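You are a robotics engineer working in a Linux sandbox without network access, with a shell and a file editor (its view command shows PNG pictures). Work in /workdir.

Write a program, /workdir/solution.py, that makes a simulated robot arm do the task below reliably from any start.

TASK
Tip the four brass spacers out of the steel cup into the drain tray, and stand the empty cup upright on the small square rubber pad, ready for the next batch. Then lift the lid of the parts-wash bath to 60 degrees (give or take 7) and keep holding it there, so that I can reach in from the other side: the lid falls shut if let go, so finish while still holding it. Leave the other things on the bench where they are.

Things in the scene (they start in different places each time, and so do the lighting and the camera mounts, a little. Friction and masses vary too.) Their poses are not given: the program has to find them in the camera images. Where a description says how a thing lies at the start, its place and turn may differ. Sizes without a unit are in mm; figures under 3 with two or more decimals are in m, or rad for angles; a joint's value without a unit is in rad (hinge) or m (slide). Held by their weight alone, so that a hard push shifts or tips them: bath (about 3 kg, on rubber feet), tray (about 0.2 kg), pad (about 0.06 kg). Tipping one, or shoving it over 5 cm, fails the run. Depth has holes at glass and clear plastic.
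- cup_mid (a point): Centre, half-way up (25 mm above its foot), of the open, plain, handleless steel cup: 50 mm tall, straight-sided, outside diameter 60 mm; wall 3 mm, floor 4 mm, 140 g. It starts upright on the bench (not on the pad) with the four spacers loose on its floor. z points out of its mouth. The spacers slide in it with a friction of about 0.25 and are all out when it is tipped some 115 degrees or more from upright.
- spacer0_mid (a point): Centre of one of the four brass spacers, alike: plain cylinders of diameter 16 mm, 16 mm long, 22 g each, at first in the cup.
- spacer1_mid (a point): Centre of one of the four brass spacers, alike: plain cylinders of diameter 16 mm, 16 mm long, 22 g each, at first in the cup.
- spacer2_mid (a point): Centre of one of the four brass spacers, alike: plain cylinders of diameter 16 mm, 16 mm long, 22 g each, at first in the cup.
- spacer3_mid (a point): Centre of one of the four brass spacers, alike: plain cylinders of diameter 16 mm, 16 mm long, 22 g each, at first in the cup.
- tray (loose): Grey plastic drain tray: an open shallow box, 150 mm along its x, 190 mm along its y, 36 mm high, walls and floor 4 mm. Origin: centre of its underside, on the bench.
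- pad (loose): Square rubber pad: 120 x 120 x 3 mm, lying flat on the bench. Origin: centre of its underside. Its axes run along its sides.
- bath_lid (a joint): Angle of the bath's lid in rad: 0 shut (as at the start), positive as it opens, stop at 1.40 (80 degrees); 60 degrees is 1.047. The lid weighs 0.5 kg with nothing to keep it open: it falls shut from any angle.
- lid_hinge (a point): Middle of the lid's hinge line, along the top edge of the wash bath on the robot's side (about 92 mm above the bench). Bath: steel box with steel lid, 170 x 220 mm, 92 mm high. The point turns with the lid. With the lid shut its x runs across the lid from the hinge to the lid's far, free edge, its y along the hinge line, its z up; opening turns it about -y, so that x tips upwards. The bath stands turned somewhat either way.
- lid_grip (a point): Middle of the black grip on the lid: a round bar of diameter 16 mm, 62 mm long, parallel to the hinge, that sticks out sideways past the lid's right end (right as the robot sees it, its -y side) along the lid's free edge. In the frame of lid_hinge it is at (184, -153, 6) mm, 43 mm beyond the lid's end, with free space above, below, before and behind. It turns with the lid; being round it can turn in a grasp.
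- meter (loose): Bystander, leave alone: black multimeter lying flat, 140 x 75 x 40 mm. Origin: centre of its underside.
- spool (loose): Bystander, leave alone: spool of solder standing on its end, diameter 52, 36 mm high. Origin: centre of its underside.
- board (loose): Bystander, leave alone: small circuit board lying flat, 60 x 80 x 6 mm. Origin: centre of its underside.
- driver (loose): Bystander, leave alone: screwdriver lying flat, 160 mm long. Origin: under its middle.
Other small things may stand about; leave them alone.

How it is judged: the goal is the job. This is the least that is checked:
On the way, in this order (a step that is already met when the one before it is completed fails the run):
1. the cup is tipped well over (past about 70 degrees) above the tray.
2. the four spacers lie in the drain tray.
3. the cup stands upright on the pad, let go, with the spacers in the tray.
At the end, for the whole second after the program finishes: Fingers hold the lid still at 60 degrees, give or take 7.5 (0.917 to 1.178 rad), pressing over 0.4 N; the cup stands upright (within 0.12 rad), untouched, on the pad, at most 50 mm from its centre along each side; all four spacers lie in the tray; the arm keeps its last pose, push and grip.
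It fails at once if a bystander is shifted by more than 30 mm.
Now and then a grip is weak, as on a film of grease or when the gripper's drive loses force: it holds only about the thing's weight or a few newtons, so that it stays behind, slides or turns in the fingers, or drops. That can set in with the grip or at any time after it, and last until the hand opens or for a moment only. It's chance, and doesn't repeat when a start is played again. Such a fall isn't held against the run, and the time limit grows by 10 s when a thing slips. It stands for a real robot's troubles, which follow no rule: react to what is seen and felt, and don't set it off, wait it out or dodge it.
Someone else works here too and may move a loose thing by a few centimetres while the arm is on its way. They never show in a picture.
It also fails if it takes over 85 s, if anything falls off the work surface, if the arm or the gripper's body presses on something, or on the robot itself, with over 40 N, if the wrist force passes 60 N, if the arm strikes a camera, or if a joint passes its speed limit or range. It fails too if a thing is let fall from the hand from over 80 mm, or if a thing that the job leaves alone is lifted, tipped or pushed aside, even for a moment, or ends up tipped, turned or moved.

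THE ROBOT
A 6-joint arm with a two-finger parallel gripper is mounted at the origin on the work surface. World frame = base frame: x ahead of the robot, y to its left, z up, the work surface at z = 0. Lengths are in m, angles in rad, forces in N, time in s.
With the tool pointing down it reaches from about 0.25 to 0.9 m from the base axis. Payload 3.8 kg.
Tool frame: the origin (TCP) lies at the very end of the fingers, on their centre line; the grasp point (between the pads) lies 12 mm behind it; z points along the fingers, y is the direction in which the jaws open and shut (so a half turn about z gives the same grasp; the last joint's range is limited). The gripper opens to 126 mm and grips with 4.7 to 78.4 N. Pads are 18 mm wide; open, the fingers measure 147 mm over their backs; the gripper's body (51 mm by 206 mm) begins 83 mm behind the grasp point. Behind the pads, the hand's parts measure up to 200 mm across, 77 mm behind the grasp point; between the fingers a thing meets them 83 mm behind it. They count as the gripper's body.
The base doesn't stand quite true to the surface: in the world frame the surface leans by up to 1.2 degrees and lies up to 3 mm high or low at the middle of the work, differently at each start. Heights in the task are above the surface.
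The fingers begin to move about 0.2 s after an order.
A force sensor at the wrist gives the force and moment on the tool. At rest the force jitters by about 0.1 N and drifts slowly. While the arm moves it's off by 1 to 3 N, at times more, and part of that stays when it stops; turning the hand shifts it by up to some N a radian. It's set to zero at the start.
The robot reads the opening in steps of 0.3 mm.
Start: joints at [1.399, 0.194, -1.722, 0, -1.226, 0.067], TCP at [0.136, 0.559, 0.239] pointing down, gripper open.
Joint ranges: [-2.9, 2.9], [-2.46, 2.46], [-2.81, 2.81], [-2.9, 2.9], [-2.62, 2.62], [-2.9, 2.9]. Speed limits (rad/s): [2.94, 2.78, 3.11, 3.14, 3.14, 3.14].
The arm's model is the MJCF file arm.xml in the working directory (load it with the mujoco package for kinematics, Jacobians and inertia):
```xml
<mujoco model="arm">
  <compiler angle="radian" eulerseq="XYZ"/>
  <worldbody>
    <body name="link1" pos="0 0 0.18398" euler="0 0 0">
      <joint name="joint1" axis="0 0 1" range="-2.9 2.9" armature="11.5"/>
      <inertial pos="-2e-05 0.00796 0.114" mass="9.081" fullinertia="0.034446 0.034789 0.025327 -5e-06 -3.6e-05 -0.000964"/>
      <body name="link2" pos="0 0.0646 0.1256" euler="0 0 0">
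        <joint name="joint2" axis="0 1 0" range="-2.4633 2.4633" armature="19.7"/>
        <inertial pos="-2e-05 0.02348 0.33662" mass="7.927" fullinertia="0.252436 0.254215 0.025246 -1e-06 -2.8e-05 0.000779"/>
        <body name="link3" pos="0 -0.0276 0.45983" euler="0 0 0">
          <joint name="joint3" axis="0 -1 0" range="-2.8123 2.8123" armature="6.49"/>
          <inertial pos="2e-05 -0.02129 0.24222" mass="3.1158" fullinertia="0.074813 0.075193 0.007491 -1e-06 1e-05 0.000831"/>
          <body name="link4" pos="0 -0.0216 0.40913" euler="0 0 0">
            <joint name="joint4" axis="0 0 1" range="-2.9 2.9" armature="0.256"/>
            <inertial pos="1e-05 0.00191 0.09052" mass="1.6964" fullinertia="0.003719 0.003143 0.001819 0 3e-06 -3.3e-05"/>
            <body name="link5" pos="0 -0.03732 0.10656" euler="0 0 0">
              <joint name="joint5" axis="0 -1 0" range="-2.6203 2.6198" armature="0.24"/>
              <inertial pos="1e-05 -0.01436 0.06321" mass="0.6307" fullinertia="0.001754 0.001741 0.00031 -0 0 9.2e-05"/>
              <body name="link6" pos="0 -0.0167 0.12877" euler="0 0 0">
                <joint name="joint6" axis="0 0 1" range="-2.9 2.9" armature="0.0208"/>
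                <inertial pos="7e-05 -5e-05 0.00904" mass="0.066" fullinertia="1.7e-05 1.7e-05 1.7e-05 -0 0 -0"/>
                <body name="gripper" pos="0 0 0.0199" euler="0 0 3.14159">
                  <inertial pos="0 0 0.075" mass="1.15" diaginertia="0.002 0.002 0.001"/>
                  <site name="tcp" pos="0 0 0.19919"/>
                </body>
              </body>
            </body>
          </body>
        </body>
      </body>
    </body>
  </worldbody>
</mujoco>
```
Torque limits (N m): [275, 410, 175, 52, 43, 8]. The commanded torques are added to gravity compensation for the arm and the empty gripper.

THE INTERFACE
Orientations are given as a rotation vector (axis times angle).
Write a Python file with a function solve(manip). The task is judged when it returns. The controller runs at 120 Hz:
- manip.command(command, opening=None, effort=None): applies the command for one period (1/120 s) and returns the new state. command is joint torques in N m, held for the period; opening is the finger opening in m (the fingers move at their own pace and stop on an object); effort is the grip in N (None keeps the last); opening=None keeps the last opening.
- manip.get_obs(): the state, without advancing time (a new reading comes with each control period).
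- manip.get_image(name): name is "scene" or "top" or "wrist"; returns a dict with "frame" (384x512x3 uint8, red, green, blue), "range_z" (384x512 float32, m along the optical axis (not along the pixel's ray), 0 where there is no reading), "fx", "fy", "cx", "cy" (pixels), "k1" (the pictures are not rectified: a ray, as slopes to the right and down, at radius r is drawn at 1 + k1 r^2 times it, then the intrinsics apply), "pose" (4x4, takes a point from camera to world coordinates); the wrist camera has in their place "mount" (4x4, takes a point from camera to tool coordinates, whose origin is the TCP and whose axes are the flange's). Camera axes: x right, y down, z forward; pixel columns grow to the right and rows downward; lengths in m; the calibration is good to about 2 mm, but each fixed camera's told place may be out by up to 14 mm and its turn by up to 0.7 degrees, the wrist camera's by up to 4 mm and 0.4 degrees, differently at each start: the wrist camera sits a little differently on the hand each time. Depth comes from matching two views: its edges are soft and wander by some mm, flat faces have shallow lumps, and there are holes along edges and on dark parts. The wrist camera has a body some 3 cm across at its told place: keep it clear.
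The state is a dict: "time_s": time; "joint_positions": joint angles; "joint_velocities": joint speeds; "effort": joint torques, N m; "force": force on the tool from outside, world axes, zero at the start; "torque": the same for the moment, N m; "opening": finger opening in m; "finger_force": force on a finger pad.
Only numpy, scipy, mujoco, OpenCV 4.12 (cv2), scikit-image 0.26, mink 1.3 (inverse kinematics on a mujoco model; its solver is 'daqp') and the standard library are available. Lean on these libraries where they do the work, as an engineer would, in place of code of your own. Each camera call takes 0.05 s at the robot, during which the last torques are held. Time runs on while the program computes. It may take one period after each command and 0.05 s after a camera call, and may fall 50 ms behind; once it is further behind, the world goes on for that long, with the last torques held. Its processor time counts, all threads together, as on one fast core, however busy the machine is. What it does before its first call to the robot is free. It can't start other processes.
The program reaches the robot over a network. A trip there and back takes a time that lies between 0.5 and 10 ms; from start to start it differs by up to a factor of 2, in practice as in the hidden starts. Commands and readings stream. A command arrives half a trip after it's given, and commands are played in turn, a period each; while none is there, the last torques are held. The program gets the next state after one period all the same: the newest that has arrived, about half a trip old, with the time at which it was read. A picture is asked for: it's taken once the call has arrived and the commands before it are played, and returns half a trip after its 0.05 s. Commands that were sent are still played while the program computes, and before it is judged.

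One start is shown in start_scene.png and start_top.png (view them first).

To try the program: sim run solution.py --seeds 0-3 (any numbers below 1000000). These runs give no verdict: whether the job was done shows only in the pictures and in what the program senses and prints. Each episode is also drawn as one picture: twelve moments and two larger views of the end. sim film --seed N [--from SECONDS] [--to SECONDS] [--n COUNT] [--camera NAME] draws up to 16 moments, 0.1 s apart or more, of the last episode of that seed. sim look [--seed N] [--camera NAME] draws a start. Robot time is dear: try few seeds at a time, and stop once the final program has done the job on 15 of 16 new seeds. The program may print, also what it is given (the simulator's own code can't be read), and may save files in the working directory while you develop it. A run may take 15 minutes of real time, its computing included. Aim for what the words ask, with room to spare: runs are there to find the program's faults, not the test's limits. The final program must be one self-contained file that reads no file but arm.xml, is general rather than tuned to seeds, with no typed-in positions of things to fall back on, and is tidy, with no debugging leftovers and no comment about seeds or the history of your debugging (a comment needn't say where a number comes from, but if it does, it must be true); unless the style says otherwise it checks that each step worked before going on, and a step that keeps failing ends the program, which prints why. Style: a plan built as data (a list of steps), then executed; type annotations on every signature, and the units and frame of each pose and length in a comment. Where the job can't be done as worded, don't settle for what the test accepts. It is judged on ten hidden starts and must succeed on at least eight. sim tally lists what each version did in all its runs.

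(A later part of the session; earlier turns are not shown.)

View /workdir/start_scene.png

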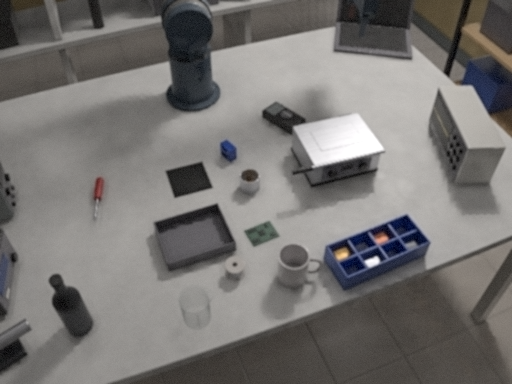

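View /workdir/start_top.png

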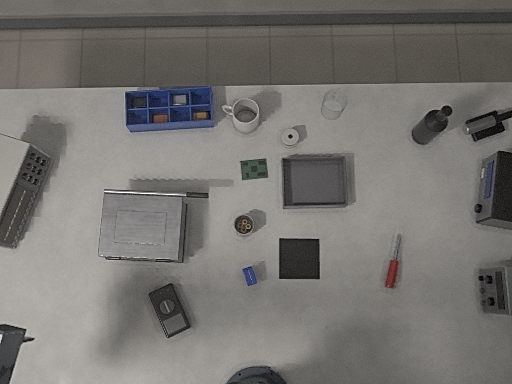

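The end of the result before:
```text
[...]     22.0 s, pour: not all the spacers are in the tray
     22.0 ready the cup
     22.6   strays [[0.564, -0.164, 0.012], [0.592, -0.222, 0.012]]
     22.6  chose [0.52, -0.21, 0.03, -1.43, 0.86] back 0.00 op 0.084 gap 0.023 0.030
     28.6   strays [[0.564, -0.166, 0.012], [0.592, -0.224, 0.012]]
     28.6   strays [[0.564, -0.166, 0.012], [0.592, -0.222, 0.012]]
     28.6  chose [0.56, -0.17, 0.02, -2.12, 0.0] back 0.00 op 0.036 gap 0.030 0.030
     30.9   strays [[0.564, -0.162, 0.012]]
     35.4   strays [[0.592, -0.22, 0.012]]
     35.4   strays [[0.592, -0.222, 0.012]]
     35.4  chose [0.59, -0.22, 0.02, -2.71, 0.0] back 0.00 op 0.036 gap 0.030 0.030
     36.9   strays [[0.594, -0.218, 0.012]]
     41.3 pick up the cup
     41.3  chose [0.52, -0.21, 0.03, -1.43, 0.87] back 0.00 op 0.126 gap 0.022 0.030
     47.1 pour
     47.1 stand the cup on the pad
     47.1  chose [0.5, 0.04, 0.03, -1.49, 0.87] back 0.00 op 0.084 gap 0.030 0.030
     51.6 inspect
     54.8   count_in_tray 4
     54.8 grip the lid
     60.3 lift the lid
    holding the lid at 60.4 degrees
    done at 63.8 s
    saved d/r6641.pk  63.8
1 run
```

```bash
cd /workdir; md5sum solution.py; sim run solution.py --seeds 100-115 > final.txt; grep -v "drawn\|printed" final.txt
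```

```text
c19c61c057dd3b8e34958d1b92929f45  solution.py
seed 100: ran (58.33 s, 3.42 s of it while the program computed)
  peaks (forces smoothed over 0.04 s; joint_speed as a share of its limit): {'wrist_N': 15.81, 'joint_speed': 0.65}
    14.5 s, pour: the grip went weak
    24.3 s, pick up the cup: the grip went weak
    holding the lid at 58.9 degrees
    done at 57.0 s
seed 101: ran (41.08 s, 2.27 s of it while the program computed)
  peaks (forces smoothed over 0.04 s; joint_speed as a share of its limit): {'wrist_N': 16.58, 'joint_speed': 0.65}
    holding the lid at 60.0 degrees
    done at 39.8 s
seed 102: ran (39.07 s, 2.12 s of it while the program computed)
  peaks (forces smoothed over 0.04 s; joint_speed as a share of its limit): {'wrist_N': 14.76, 'joint_speed': 0.65}; upsets: ['tray was moved 26 mm at 4.3 s']
    holding the lid at 59.7 degrees
    done at 37.8 s
seed 103: ran (53.15 s, 3.02 s of it while the program computed)
  peaks (forces smoothed over 0.04 s; joint_speed as a share of its limit): {'wrist_N': 15.94, 'joint_speed': 0.65}; upsets: ['tray was moved 18 mm at 4.2 s']
    22.6 s, pour: not all the spacers are in the tray
    holding the lid at 60.1 degrees
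    done at 51.8 s
seed 104: ran (40.98 s, 2.13 s of it while the program computed)
  peaks (forces smoothed over 0.04 s; joint_speed as a share of its limit): {'wrist_N': 16.39, 'joint_speed': 0.65}
    holding the lid at 60.0 degrees
    done at 39.7 s
seed 105: ran (40.05 s, 2.15 s of it while the program computed)
  peaks (forces smoothed over 0.04 s; joint_speed as a share of its limit): {'wrist_N': 16.95, 'joint_speed': 0.65}; upsets: ['tray was moved 29 mm at 8.7 s']
    holding the lid at 60.2 degrees
    done at 38.7 s
seed 106: ran (39.32 s, 2.14 s of it while the program computed)
  peaks (forces smoothed over 0.04 s; joint_speed as a share of its limit): {'wrist_N': 15.52, 'joint_speed': 0.65}
    holding the lid at 59.9 degrees
    done at 38.0 s
seed 107: ran (41.16 s, 2.11 s of it while the program computed)
  peaks (forces smoothed over 0.04 s; joint_speed as a share of its limit): {'wrist_N': 12.29, 'joint_speed': 0.65}
    holding the lid at 59.8 degrees
    done at 39.9 s
seed 108: ran (39.09 s, 2.19 s of it while the program computed)
  peaks (forces smoothed over 0.04 s; joint_speed as a share of its limit): {'wrist_N': 12.33, 'joint_speed': 0.65}; upsets: ['tray was moved 27 mm at 4.4 s']
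    holding the lid at 60.1 degrees
    done at 37.8 s
seed 109: ran (41.06 s, 2.18 s of it while the program computed)
  peaks (forces smoothed over 0.04 s; joint_speed as a share of its limit): {'wrist_N': 19.81, 'joint_speed': 0.65}
    holding the lid at 59.9 degrees
    done at 39.8 s
seed 110: ran (40.25 s, 2.31 s of it while the program computed)
  peaks (forces smoothed over 0.04 s; joint_speed as a share of its limit): {'wrist_N': 17.66, 'joint_speed': 0.65}
    holding the lid at 59.9 degrees
    done at 38.9 s
seed 111: ran (47.38 s, 2.48 s of it while the program computed)
  peaks (forces smoothed over 0.04 s; joint_speed as a share of its limit): {'wrist_N': 18.36, 'joint_speed': 0.65}
    12.4 s, pick up the cup: the grip went weak
    holding the lid at 60.0 degrees
    done at 46.1 s
seed 112: ran (67.36 s, 3.94 s of it while the program computed)
  peaks (forces smoothed over 0.04 s; joint_speed as a share of its limit): {'wrist_N': 16.53, 'joint_speed': 0.65}
    14.2 s, pour: the grip went weak
    24.4 s, pick up the cup: the grip went weak
    32.0 s, pick up the cup: the grip went weak
    holding the lid at 60.1 degrees
    done at 66.0 s
seed 113: ran (38.38 s, 2.12 s of it while the program computed)
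  peaks (forces smoothed over 0.04 s; joint_speed as a share of its limit): {'wrist_N': 14.37, 'joint_speed': 0.66}
    holding the lid at 60.7 degrees
    done at 37.1 s
seed 114: ran (40.88 s, 2.24 s of it while the program computed)
  peaks (forces smoothed over 0.04 s; joint_speed as a share of its limit): {'wrist_N': 14.98, 'joint_speed': 0.66}
    holding the lid at 60.0 degrees
    done at 39.6 s
seed 115: ran (56.79 s, 3.22 s of it while the program computed)
  peaks (forces smoothed over 0.04 s; joint_speed as a share of its limit): {'wrist_N': 16.0, 'joint_speed': 0.65}
    11.7 s, pick up the cup: the grip went weak
    19.4 s, pick up the cup: the grip went weak
    holding the lid at 59.9 degrees
    done at 55.5 s
16 run
```

```bash
cd /workdir; python - <<'E'
import cv2,re,numpy as np
fs=re.findall(r'seed (\d+) drawn, picture: (\S+)',open('final.txt').read()); T=[]
for s,f in fs:
    I=cv2.imread(f)[675:]; a=cv2.resize(I[:,:600],(320,240),interpolation=cv2.INTER_AREA); b=cv2.resize(I[110:400,660:1140],(397,240),interpolation=cv2.INTER_CUBIC)
    t=np.hstack([a,b]); cv2.putText(t,s,(5,40),0,.8,(0,255,255),2); T.append(t)
T+=[T[0]*0]*2
cv2.imwrite('m.png',np.vstack([np.hstack(T[i:i+3]) for i in range(0,18,3)]))
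E
sim film --seed 103 --from 18 --to 36 --n 8 --camera top
```

View /workdir/m.png

```text
picture: /workdir/pics/part_2_103.png
```

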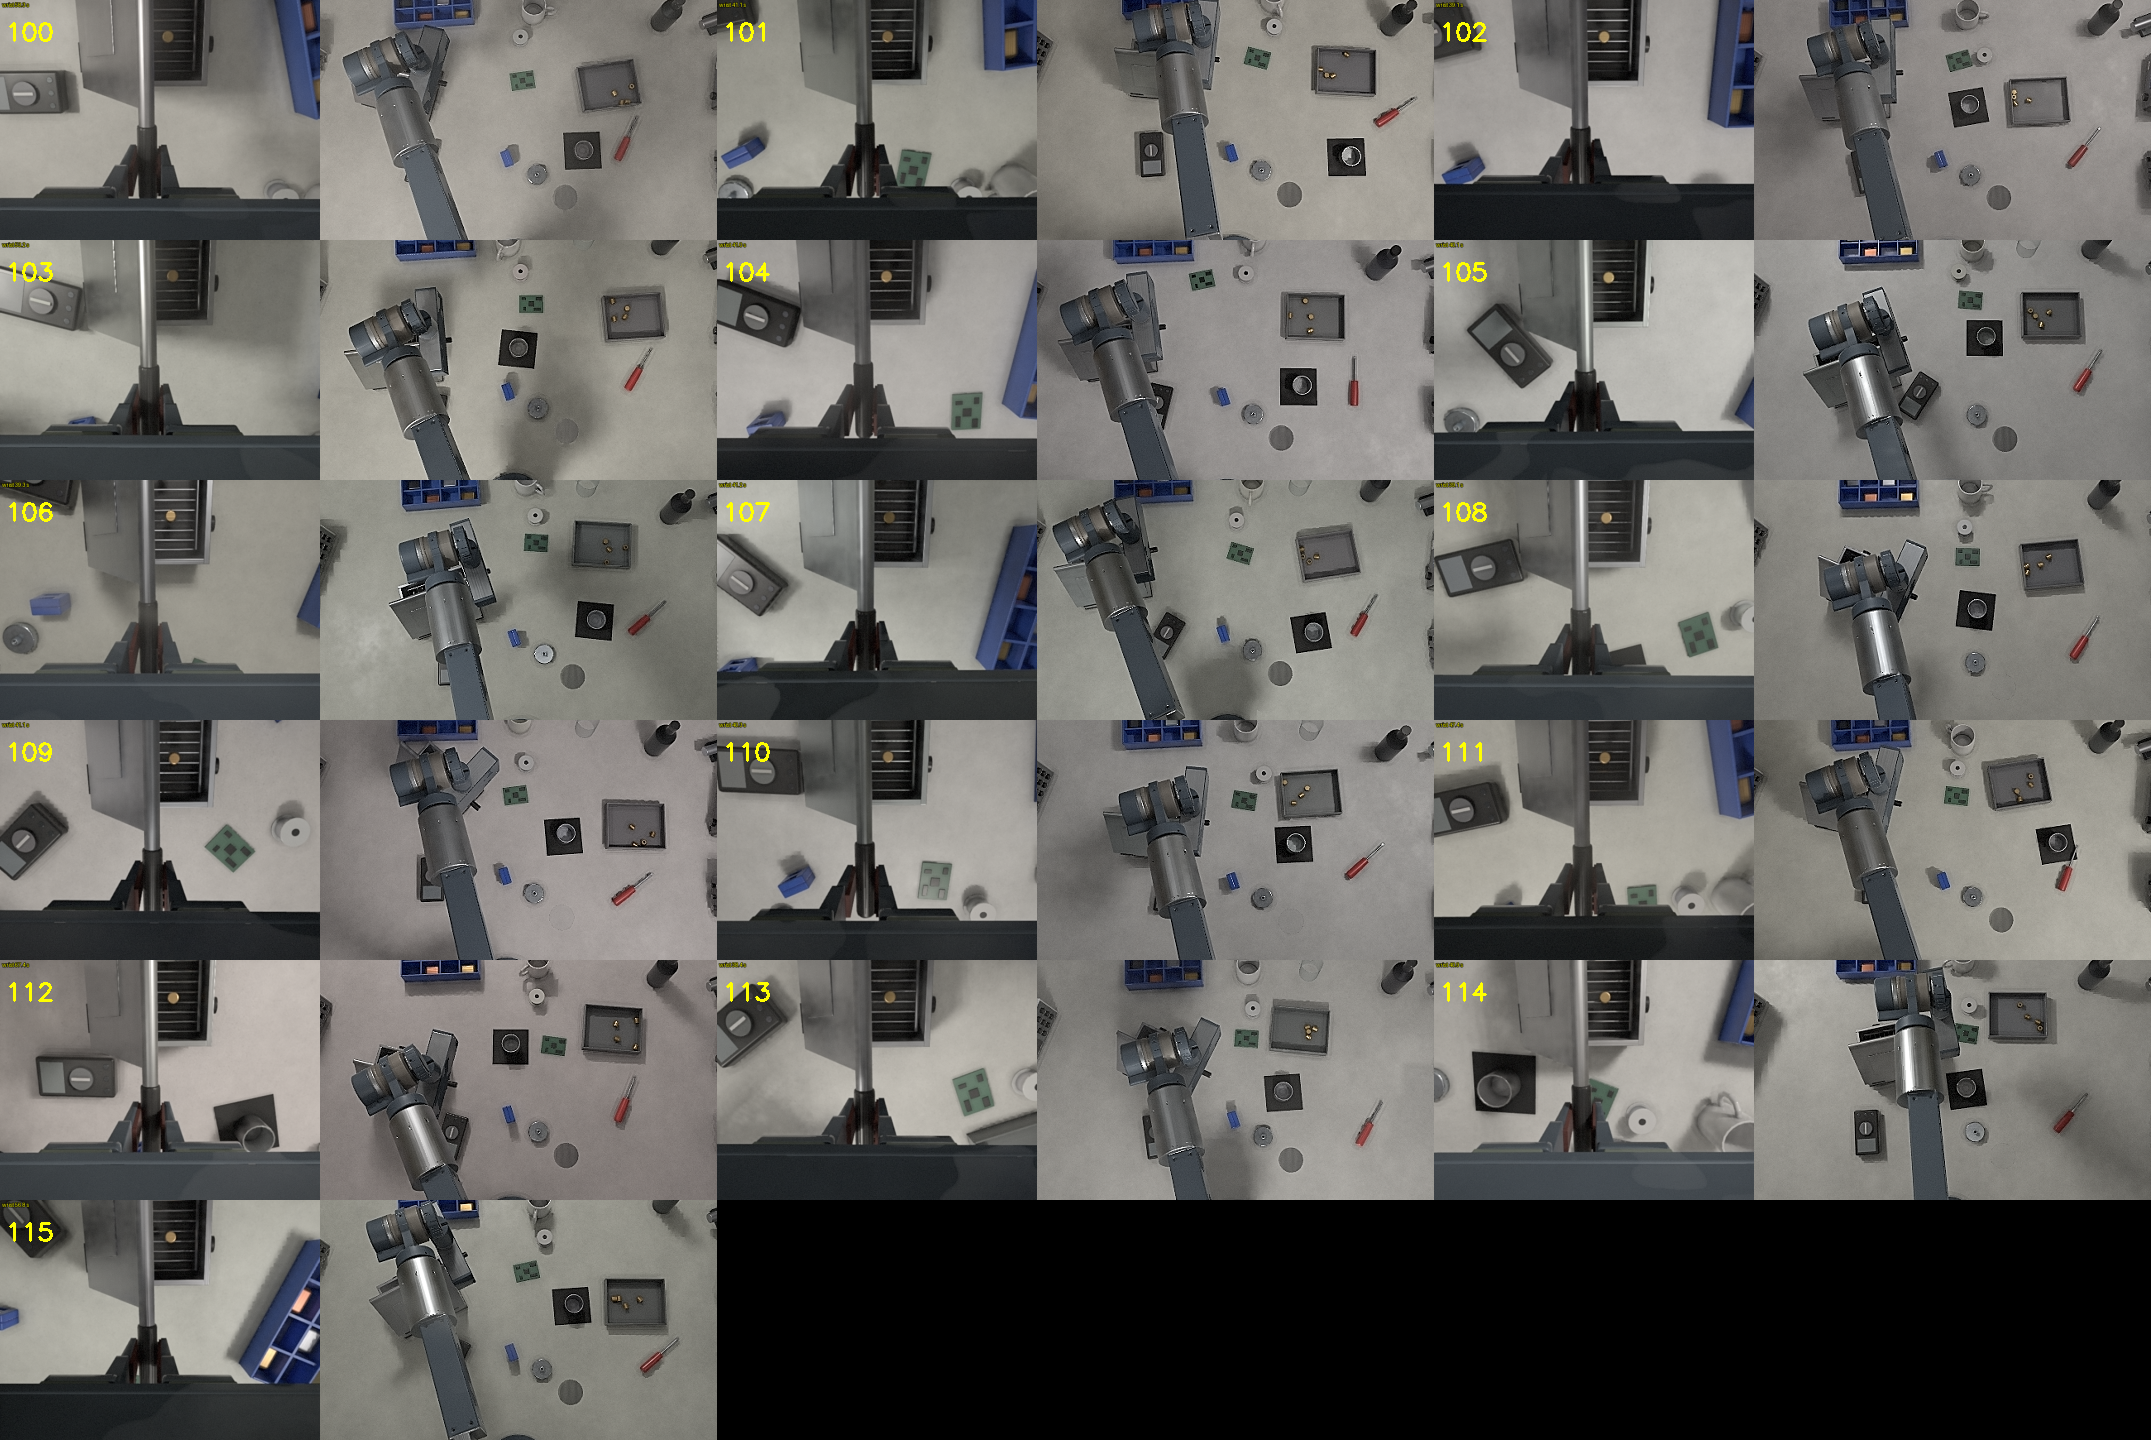

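```bash
cd /workdir; python - <<'E'
import subprocess,cv2,re,numpy as np
txt=open('final.txt').read(); T=[]
for s,t in re.findall(r'seed (\d+): ran \(([\d.]+) s',txt):
    f=subprocess.run(f'sim film --seed {s} --from 0 --to {float(t)-.05} --n 2 --camera top',shell=True,capture_output=True,text=True).stdout.split()[-1]
    I=cv2.imread(f); w=I.shape[1]//2; a,b=[cv2.GaussianBlur(cv2.cvtColor(x,cv2.COLOR_BGR2GRAY),(3,3),0) for x in(I[:,:w],I[:,w:2*w])]
    h=a.shape[0]; m=np.dstack([a,a,b])[int(h*.18):int(h*.88),int(w*.12):int(w*.9)]; m=cv2.resize(m,(500,336)); cv2.putText(m,s,(5,25),0,.8,(0,255,255),2); T.append(m)
cv2.imwrite('m.png',np.vstack([np.hstack(T[i:i+4]) for i in range(0,16,4)]))
E
md5sum solution.py; sim tally | tail -8
```

View /workdir/m.png

View /workdir/pics/part_2_103.png

```text
c19c61c057dd3b8e34958d1b92929f45  solution.py
version 9, dbg_c.py: 1 runs, on seeds 9; peak wrist force 12 N, highest fall 42 mm, largest shift of a thing to be left alone 0 mm
version 10, dbg_d.py: 1 runs, on seeds 10; peak wrist force 22 N, highest fall 36 mm, largest shift of a thing to be left alone 0 mm
version 11, dbg.py: 1 runs, on seeds 9; peak wrist force 7 N, highest fall 35 mm, largest shift of a thing to be left alone 0 mm
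version 12, dbg.py: 8 runs, on seeds 20-27; peak wrist force 19 N, highest fall 64 mm, largest shift of a thing to be left alone 0 mm
version 13, dbg.py: 1 runs, on seeds 28; peak wrist force 18 N, highest fall 55 mm, largest shift of a thing to be left alone 0 mm
version 14, dbg.py: 2 runs, on seeds 29-30; peak wrist force 17 N, highest fall 59 mm, largest shift of a thing to be left alone 27 mm
version 15, dbg.py: 1 runs, on seeds 31; peak wrist force 20 N, highest fall 22 mm, largest shift of a thing to be left alone 0 mm
version 16, solution.py as it stands: 16 runs, on seeds 100-115; peak wrist force 20 N, highest fall 62 mm, largest shift of a thing to be left alone 0 mm
```

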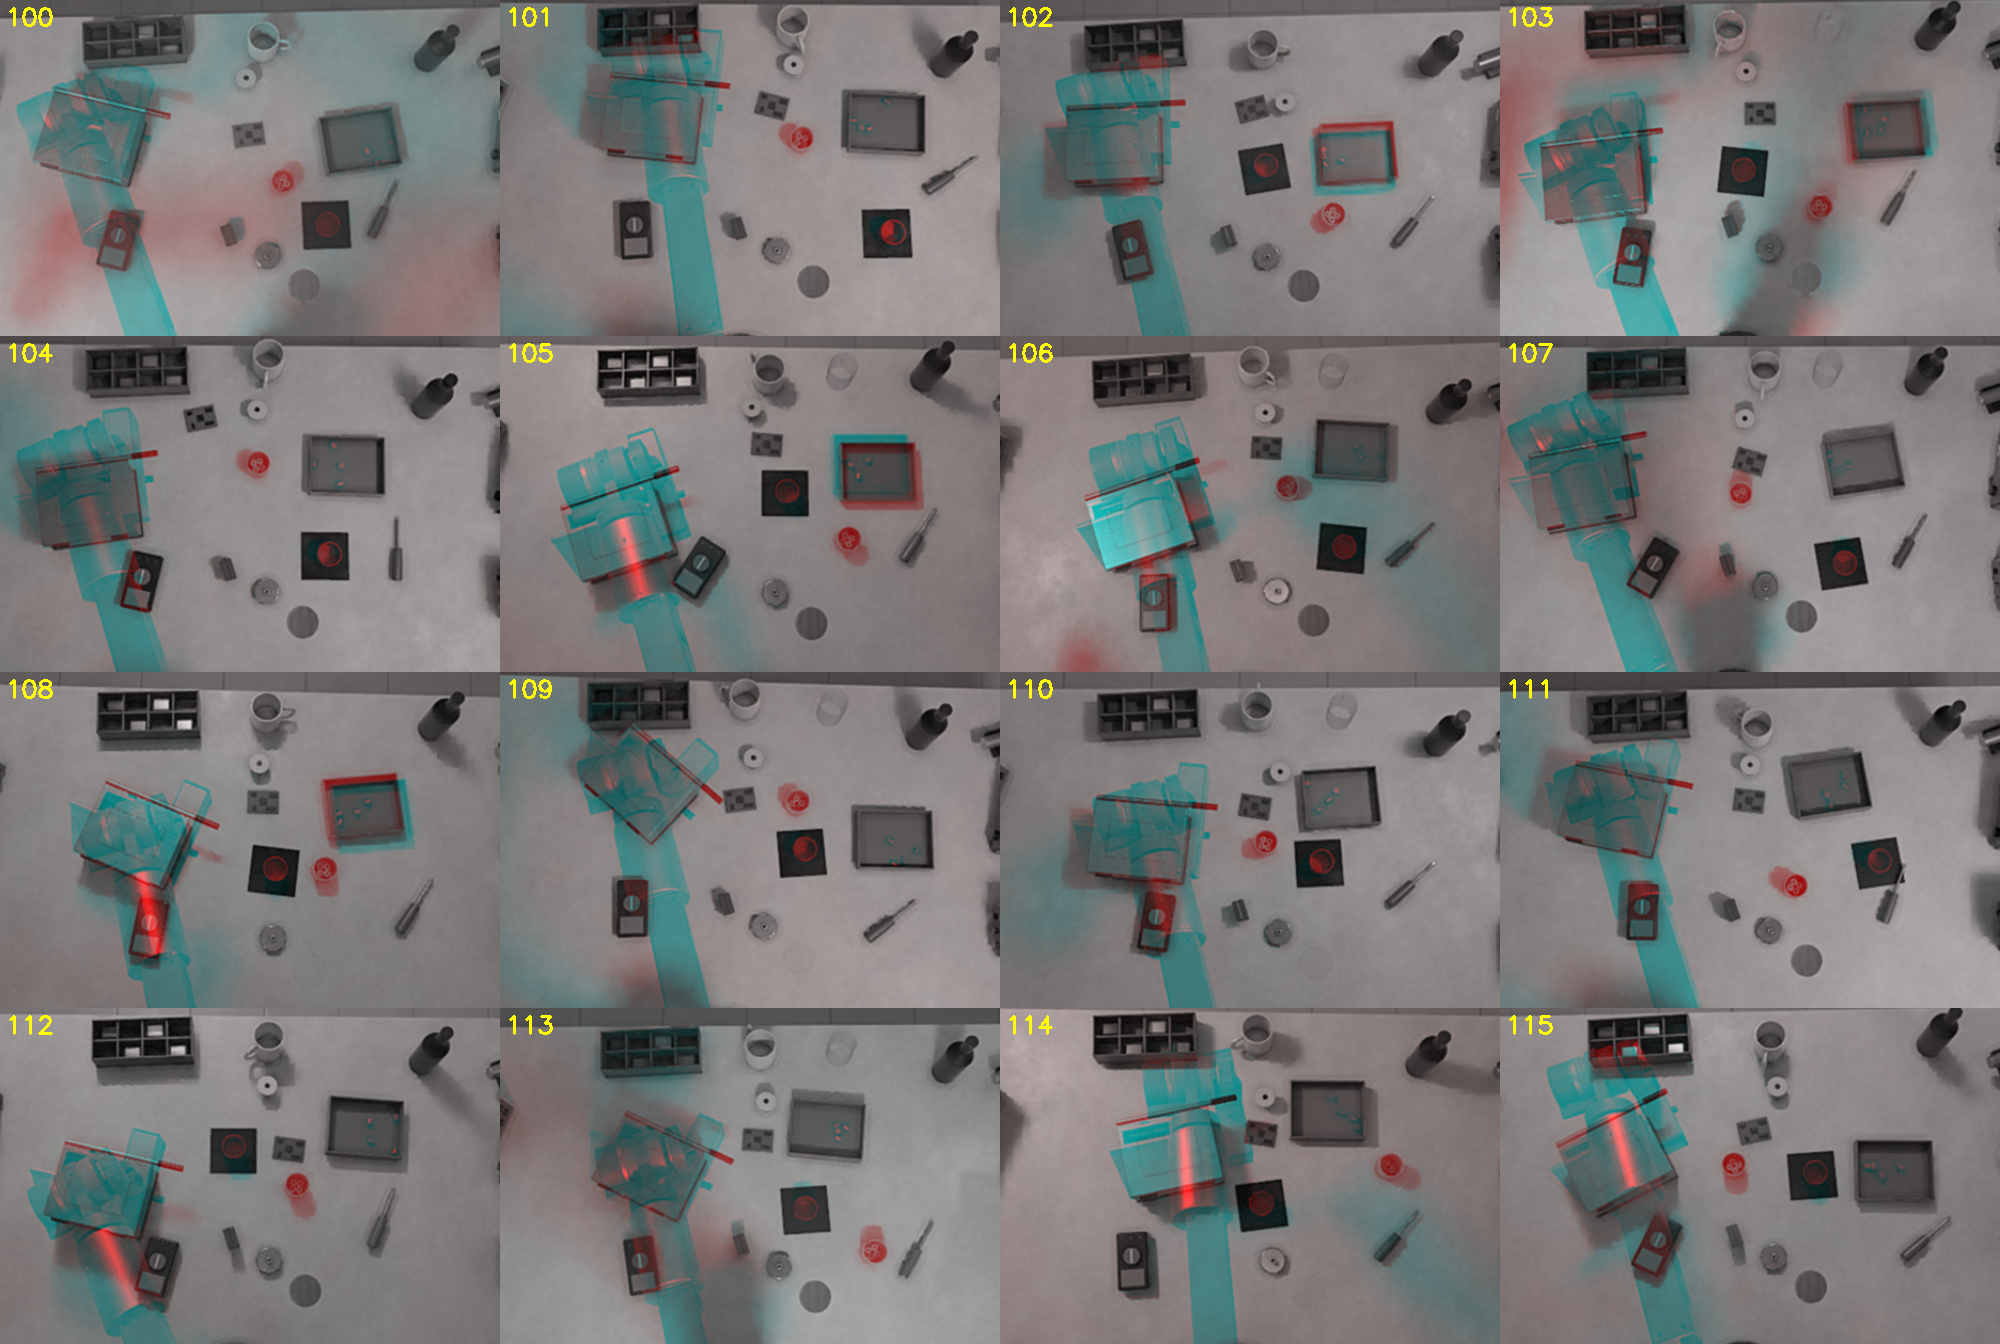

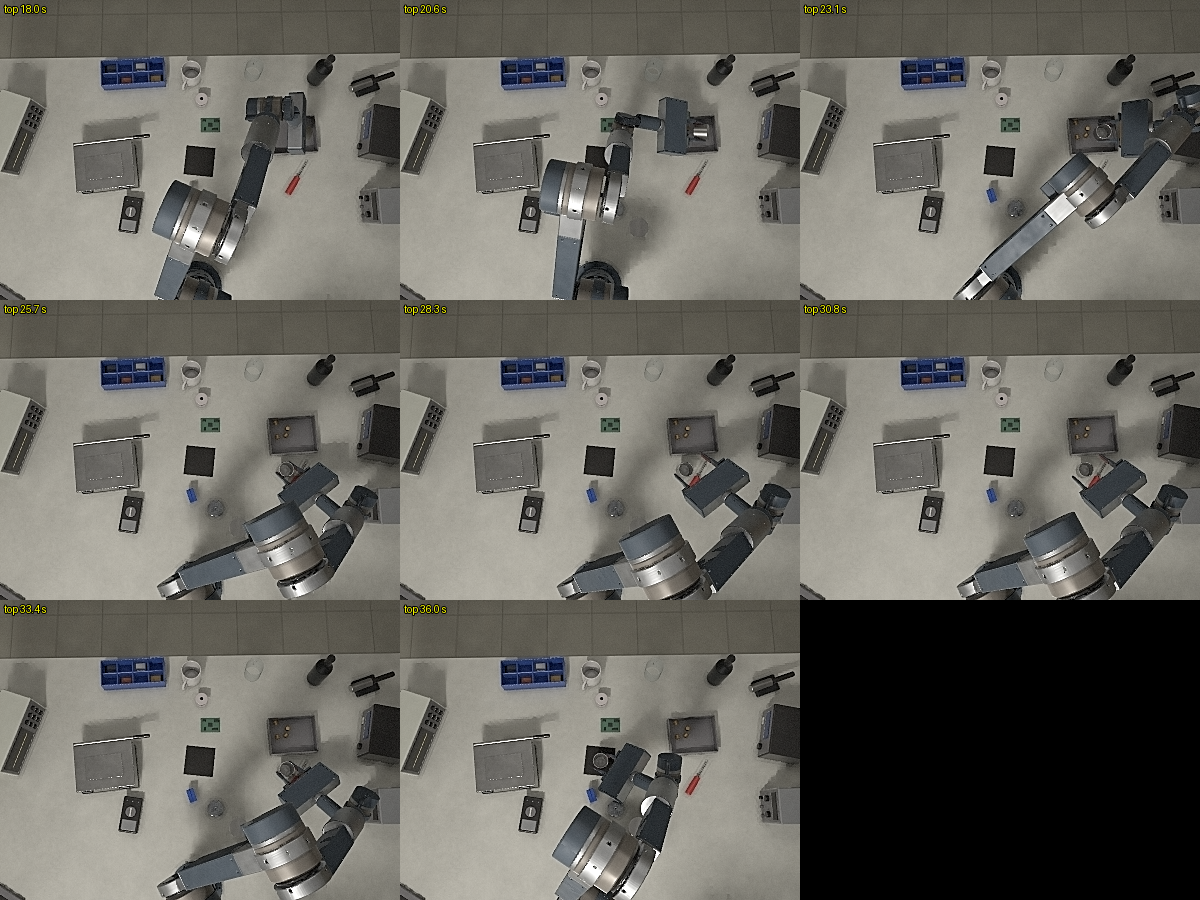

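```bash
cd /workdir; sim tally | head -9; sim film --seed 30 --from 29 --to 47 --n 9 --camera wrist; sim film --seed 29 --from 35 --to 47 --n 9 --camera wrist; python - <<'E'
import cv2,glob,numpy as np
a=cv2.imread(sorted(glob.glob('pics/part_*_30.png'))[-1]); b=cv2.imread(sorted(glob.glob('pics/part_*_29.png'))[-1]); cv2.imwrite('m.png',np.vstack([a,b]))
E
```

View /workdir/m.png

```text
versions 1-4: 10 runs
version 5, dbg.py: 4 runs, on seeds 1-2,5-6; peak wrist force 17 N, highest fall 49 mm, largest shift of a thing to be left alone 2 mm
version 6, dbg.py: 4 runs, on seeds 6,11,15,17; peak wrist force 16 N, highest fall 60 mm, largest shift of a thing to be left alone 0 mm
version 7, dbg_a.py: 1 runs, on seeds 7; peak wrist force 15 N, highest fall 46 mm, largest shift of a thing to be left alone 0 mm
version 8, dbg_b.py: 1 runs, on seeds 8; peak wrist force 15 N, highest fall 36 mm, largest shift of a thing to be left alone 0 mm
version 9, dbg_c.py: 1 runs, on seeds 9; peak wrist force 12 N, highest fall 42 mm, largest shift of a thing to be left alone 0 mm
version 10, dbg_d.py: 1 runs, on seeds 10; peak wrist force 22 N, highest fall 36 mm, largest shift of a thing to be left alone 0 mm
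version 11, dbg.py: 1 runs, on seeds 9; peak wrist force 7 N, highest fall 35 mm, largest shift of a thing to be left alone 0 mm
version 12, dbg.py: 8 runs, on seeds 20-27; peak wrist force 19 N, highest fall 64 mm, largest shift of a thing to be left alone 0 mm
picture: /workdir/pics/part_19_30.png
picture: /workdir/pics/part_20_29.png
```

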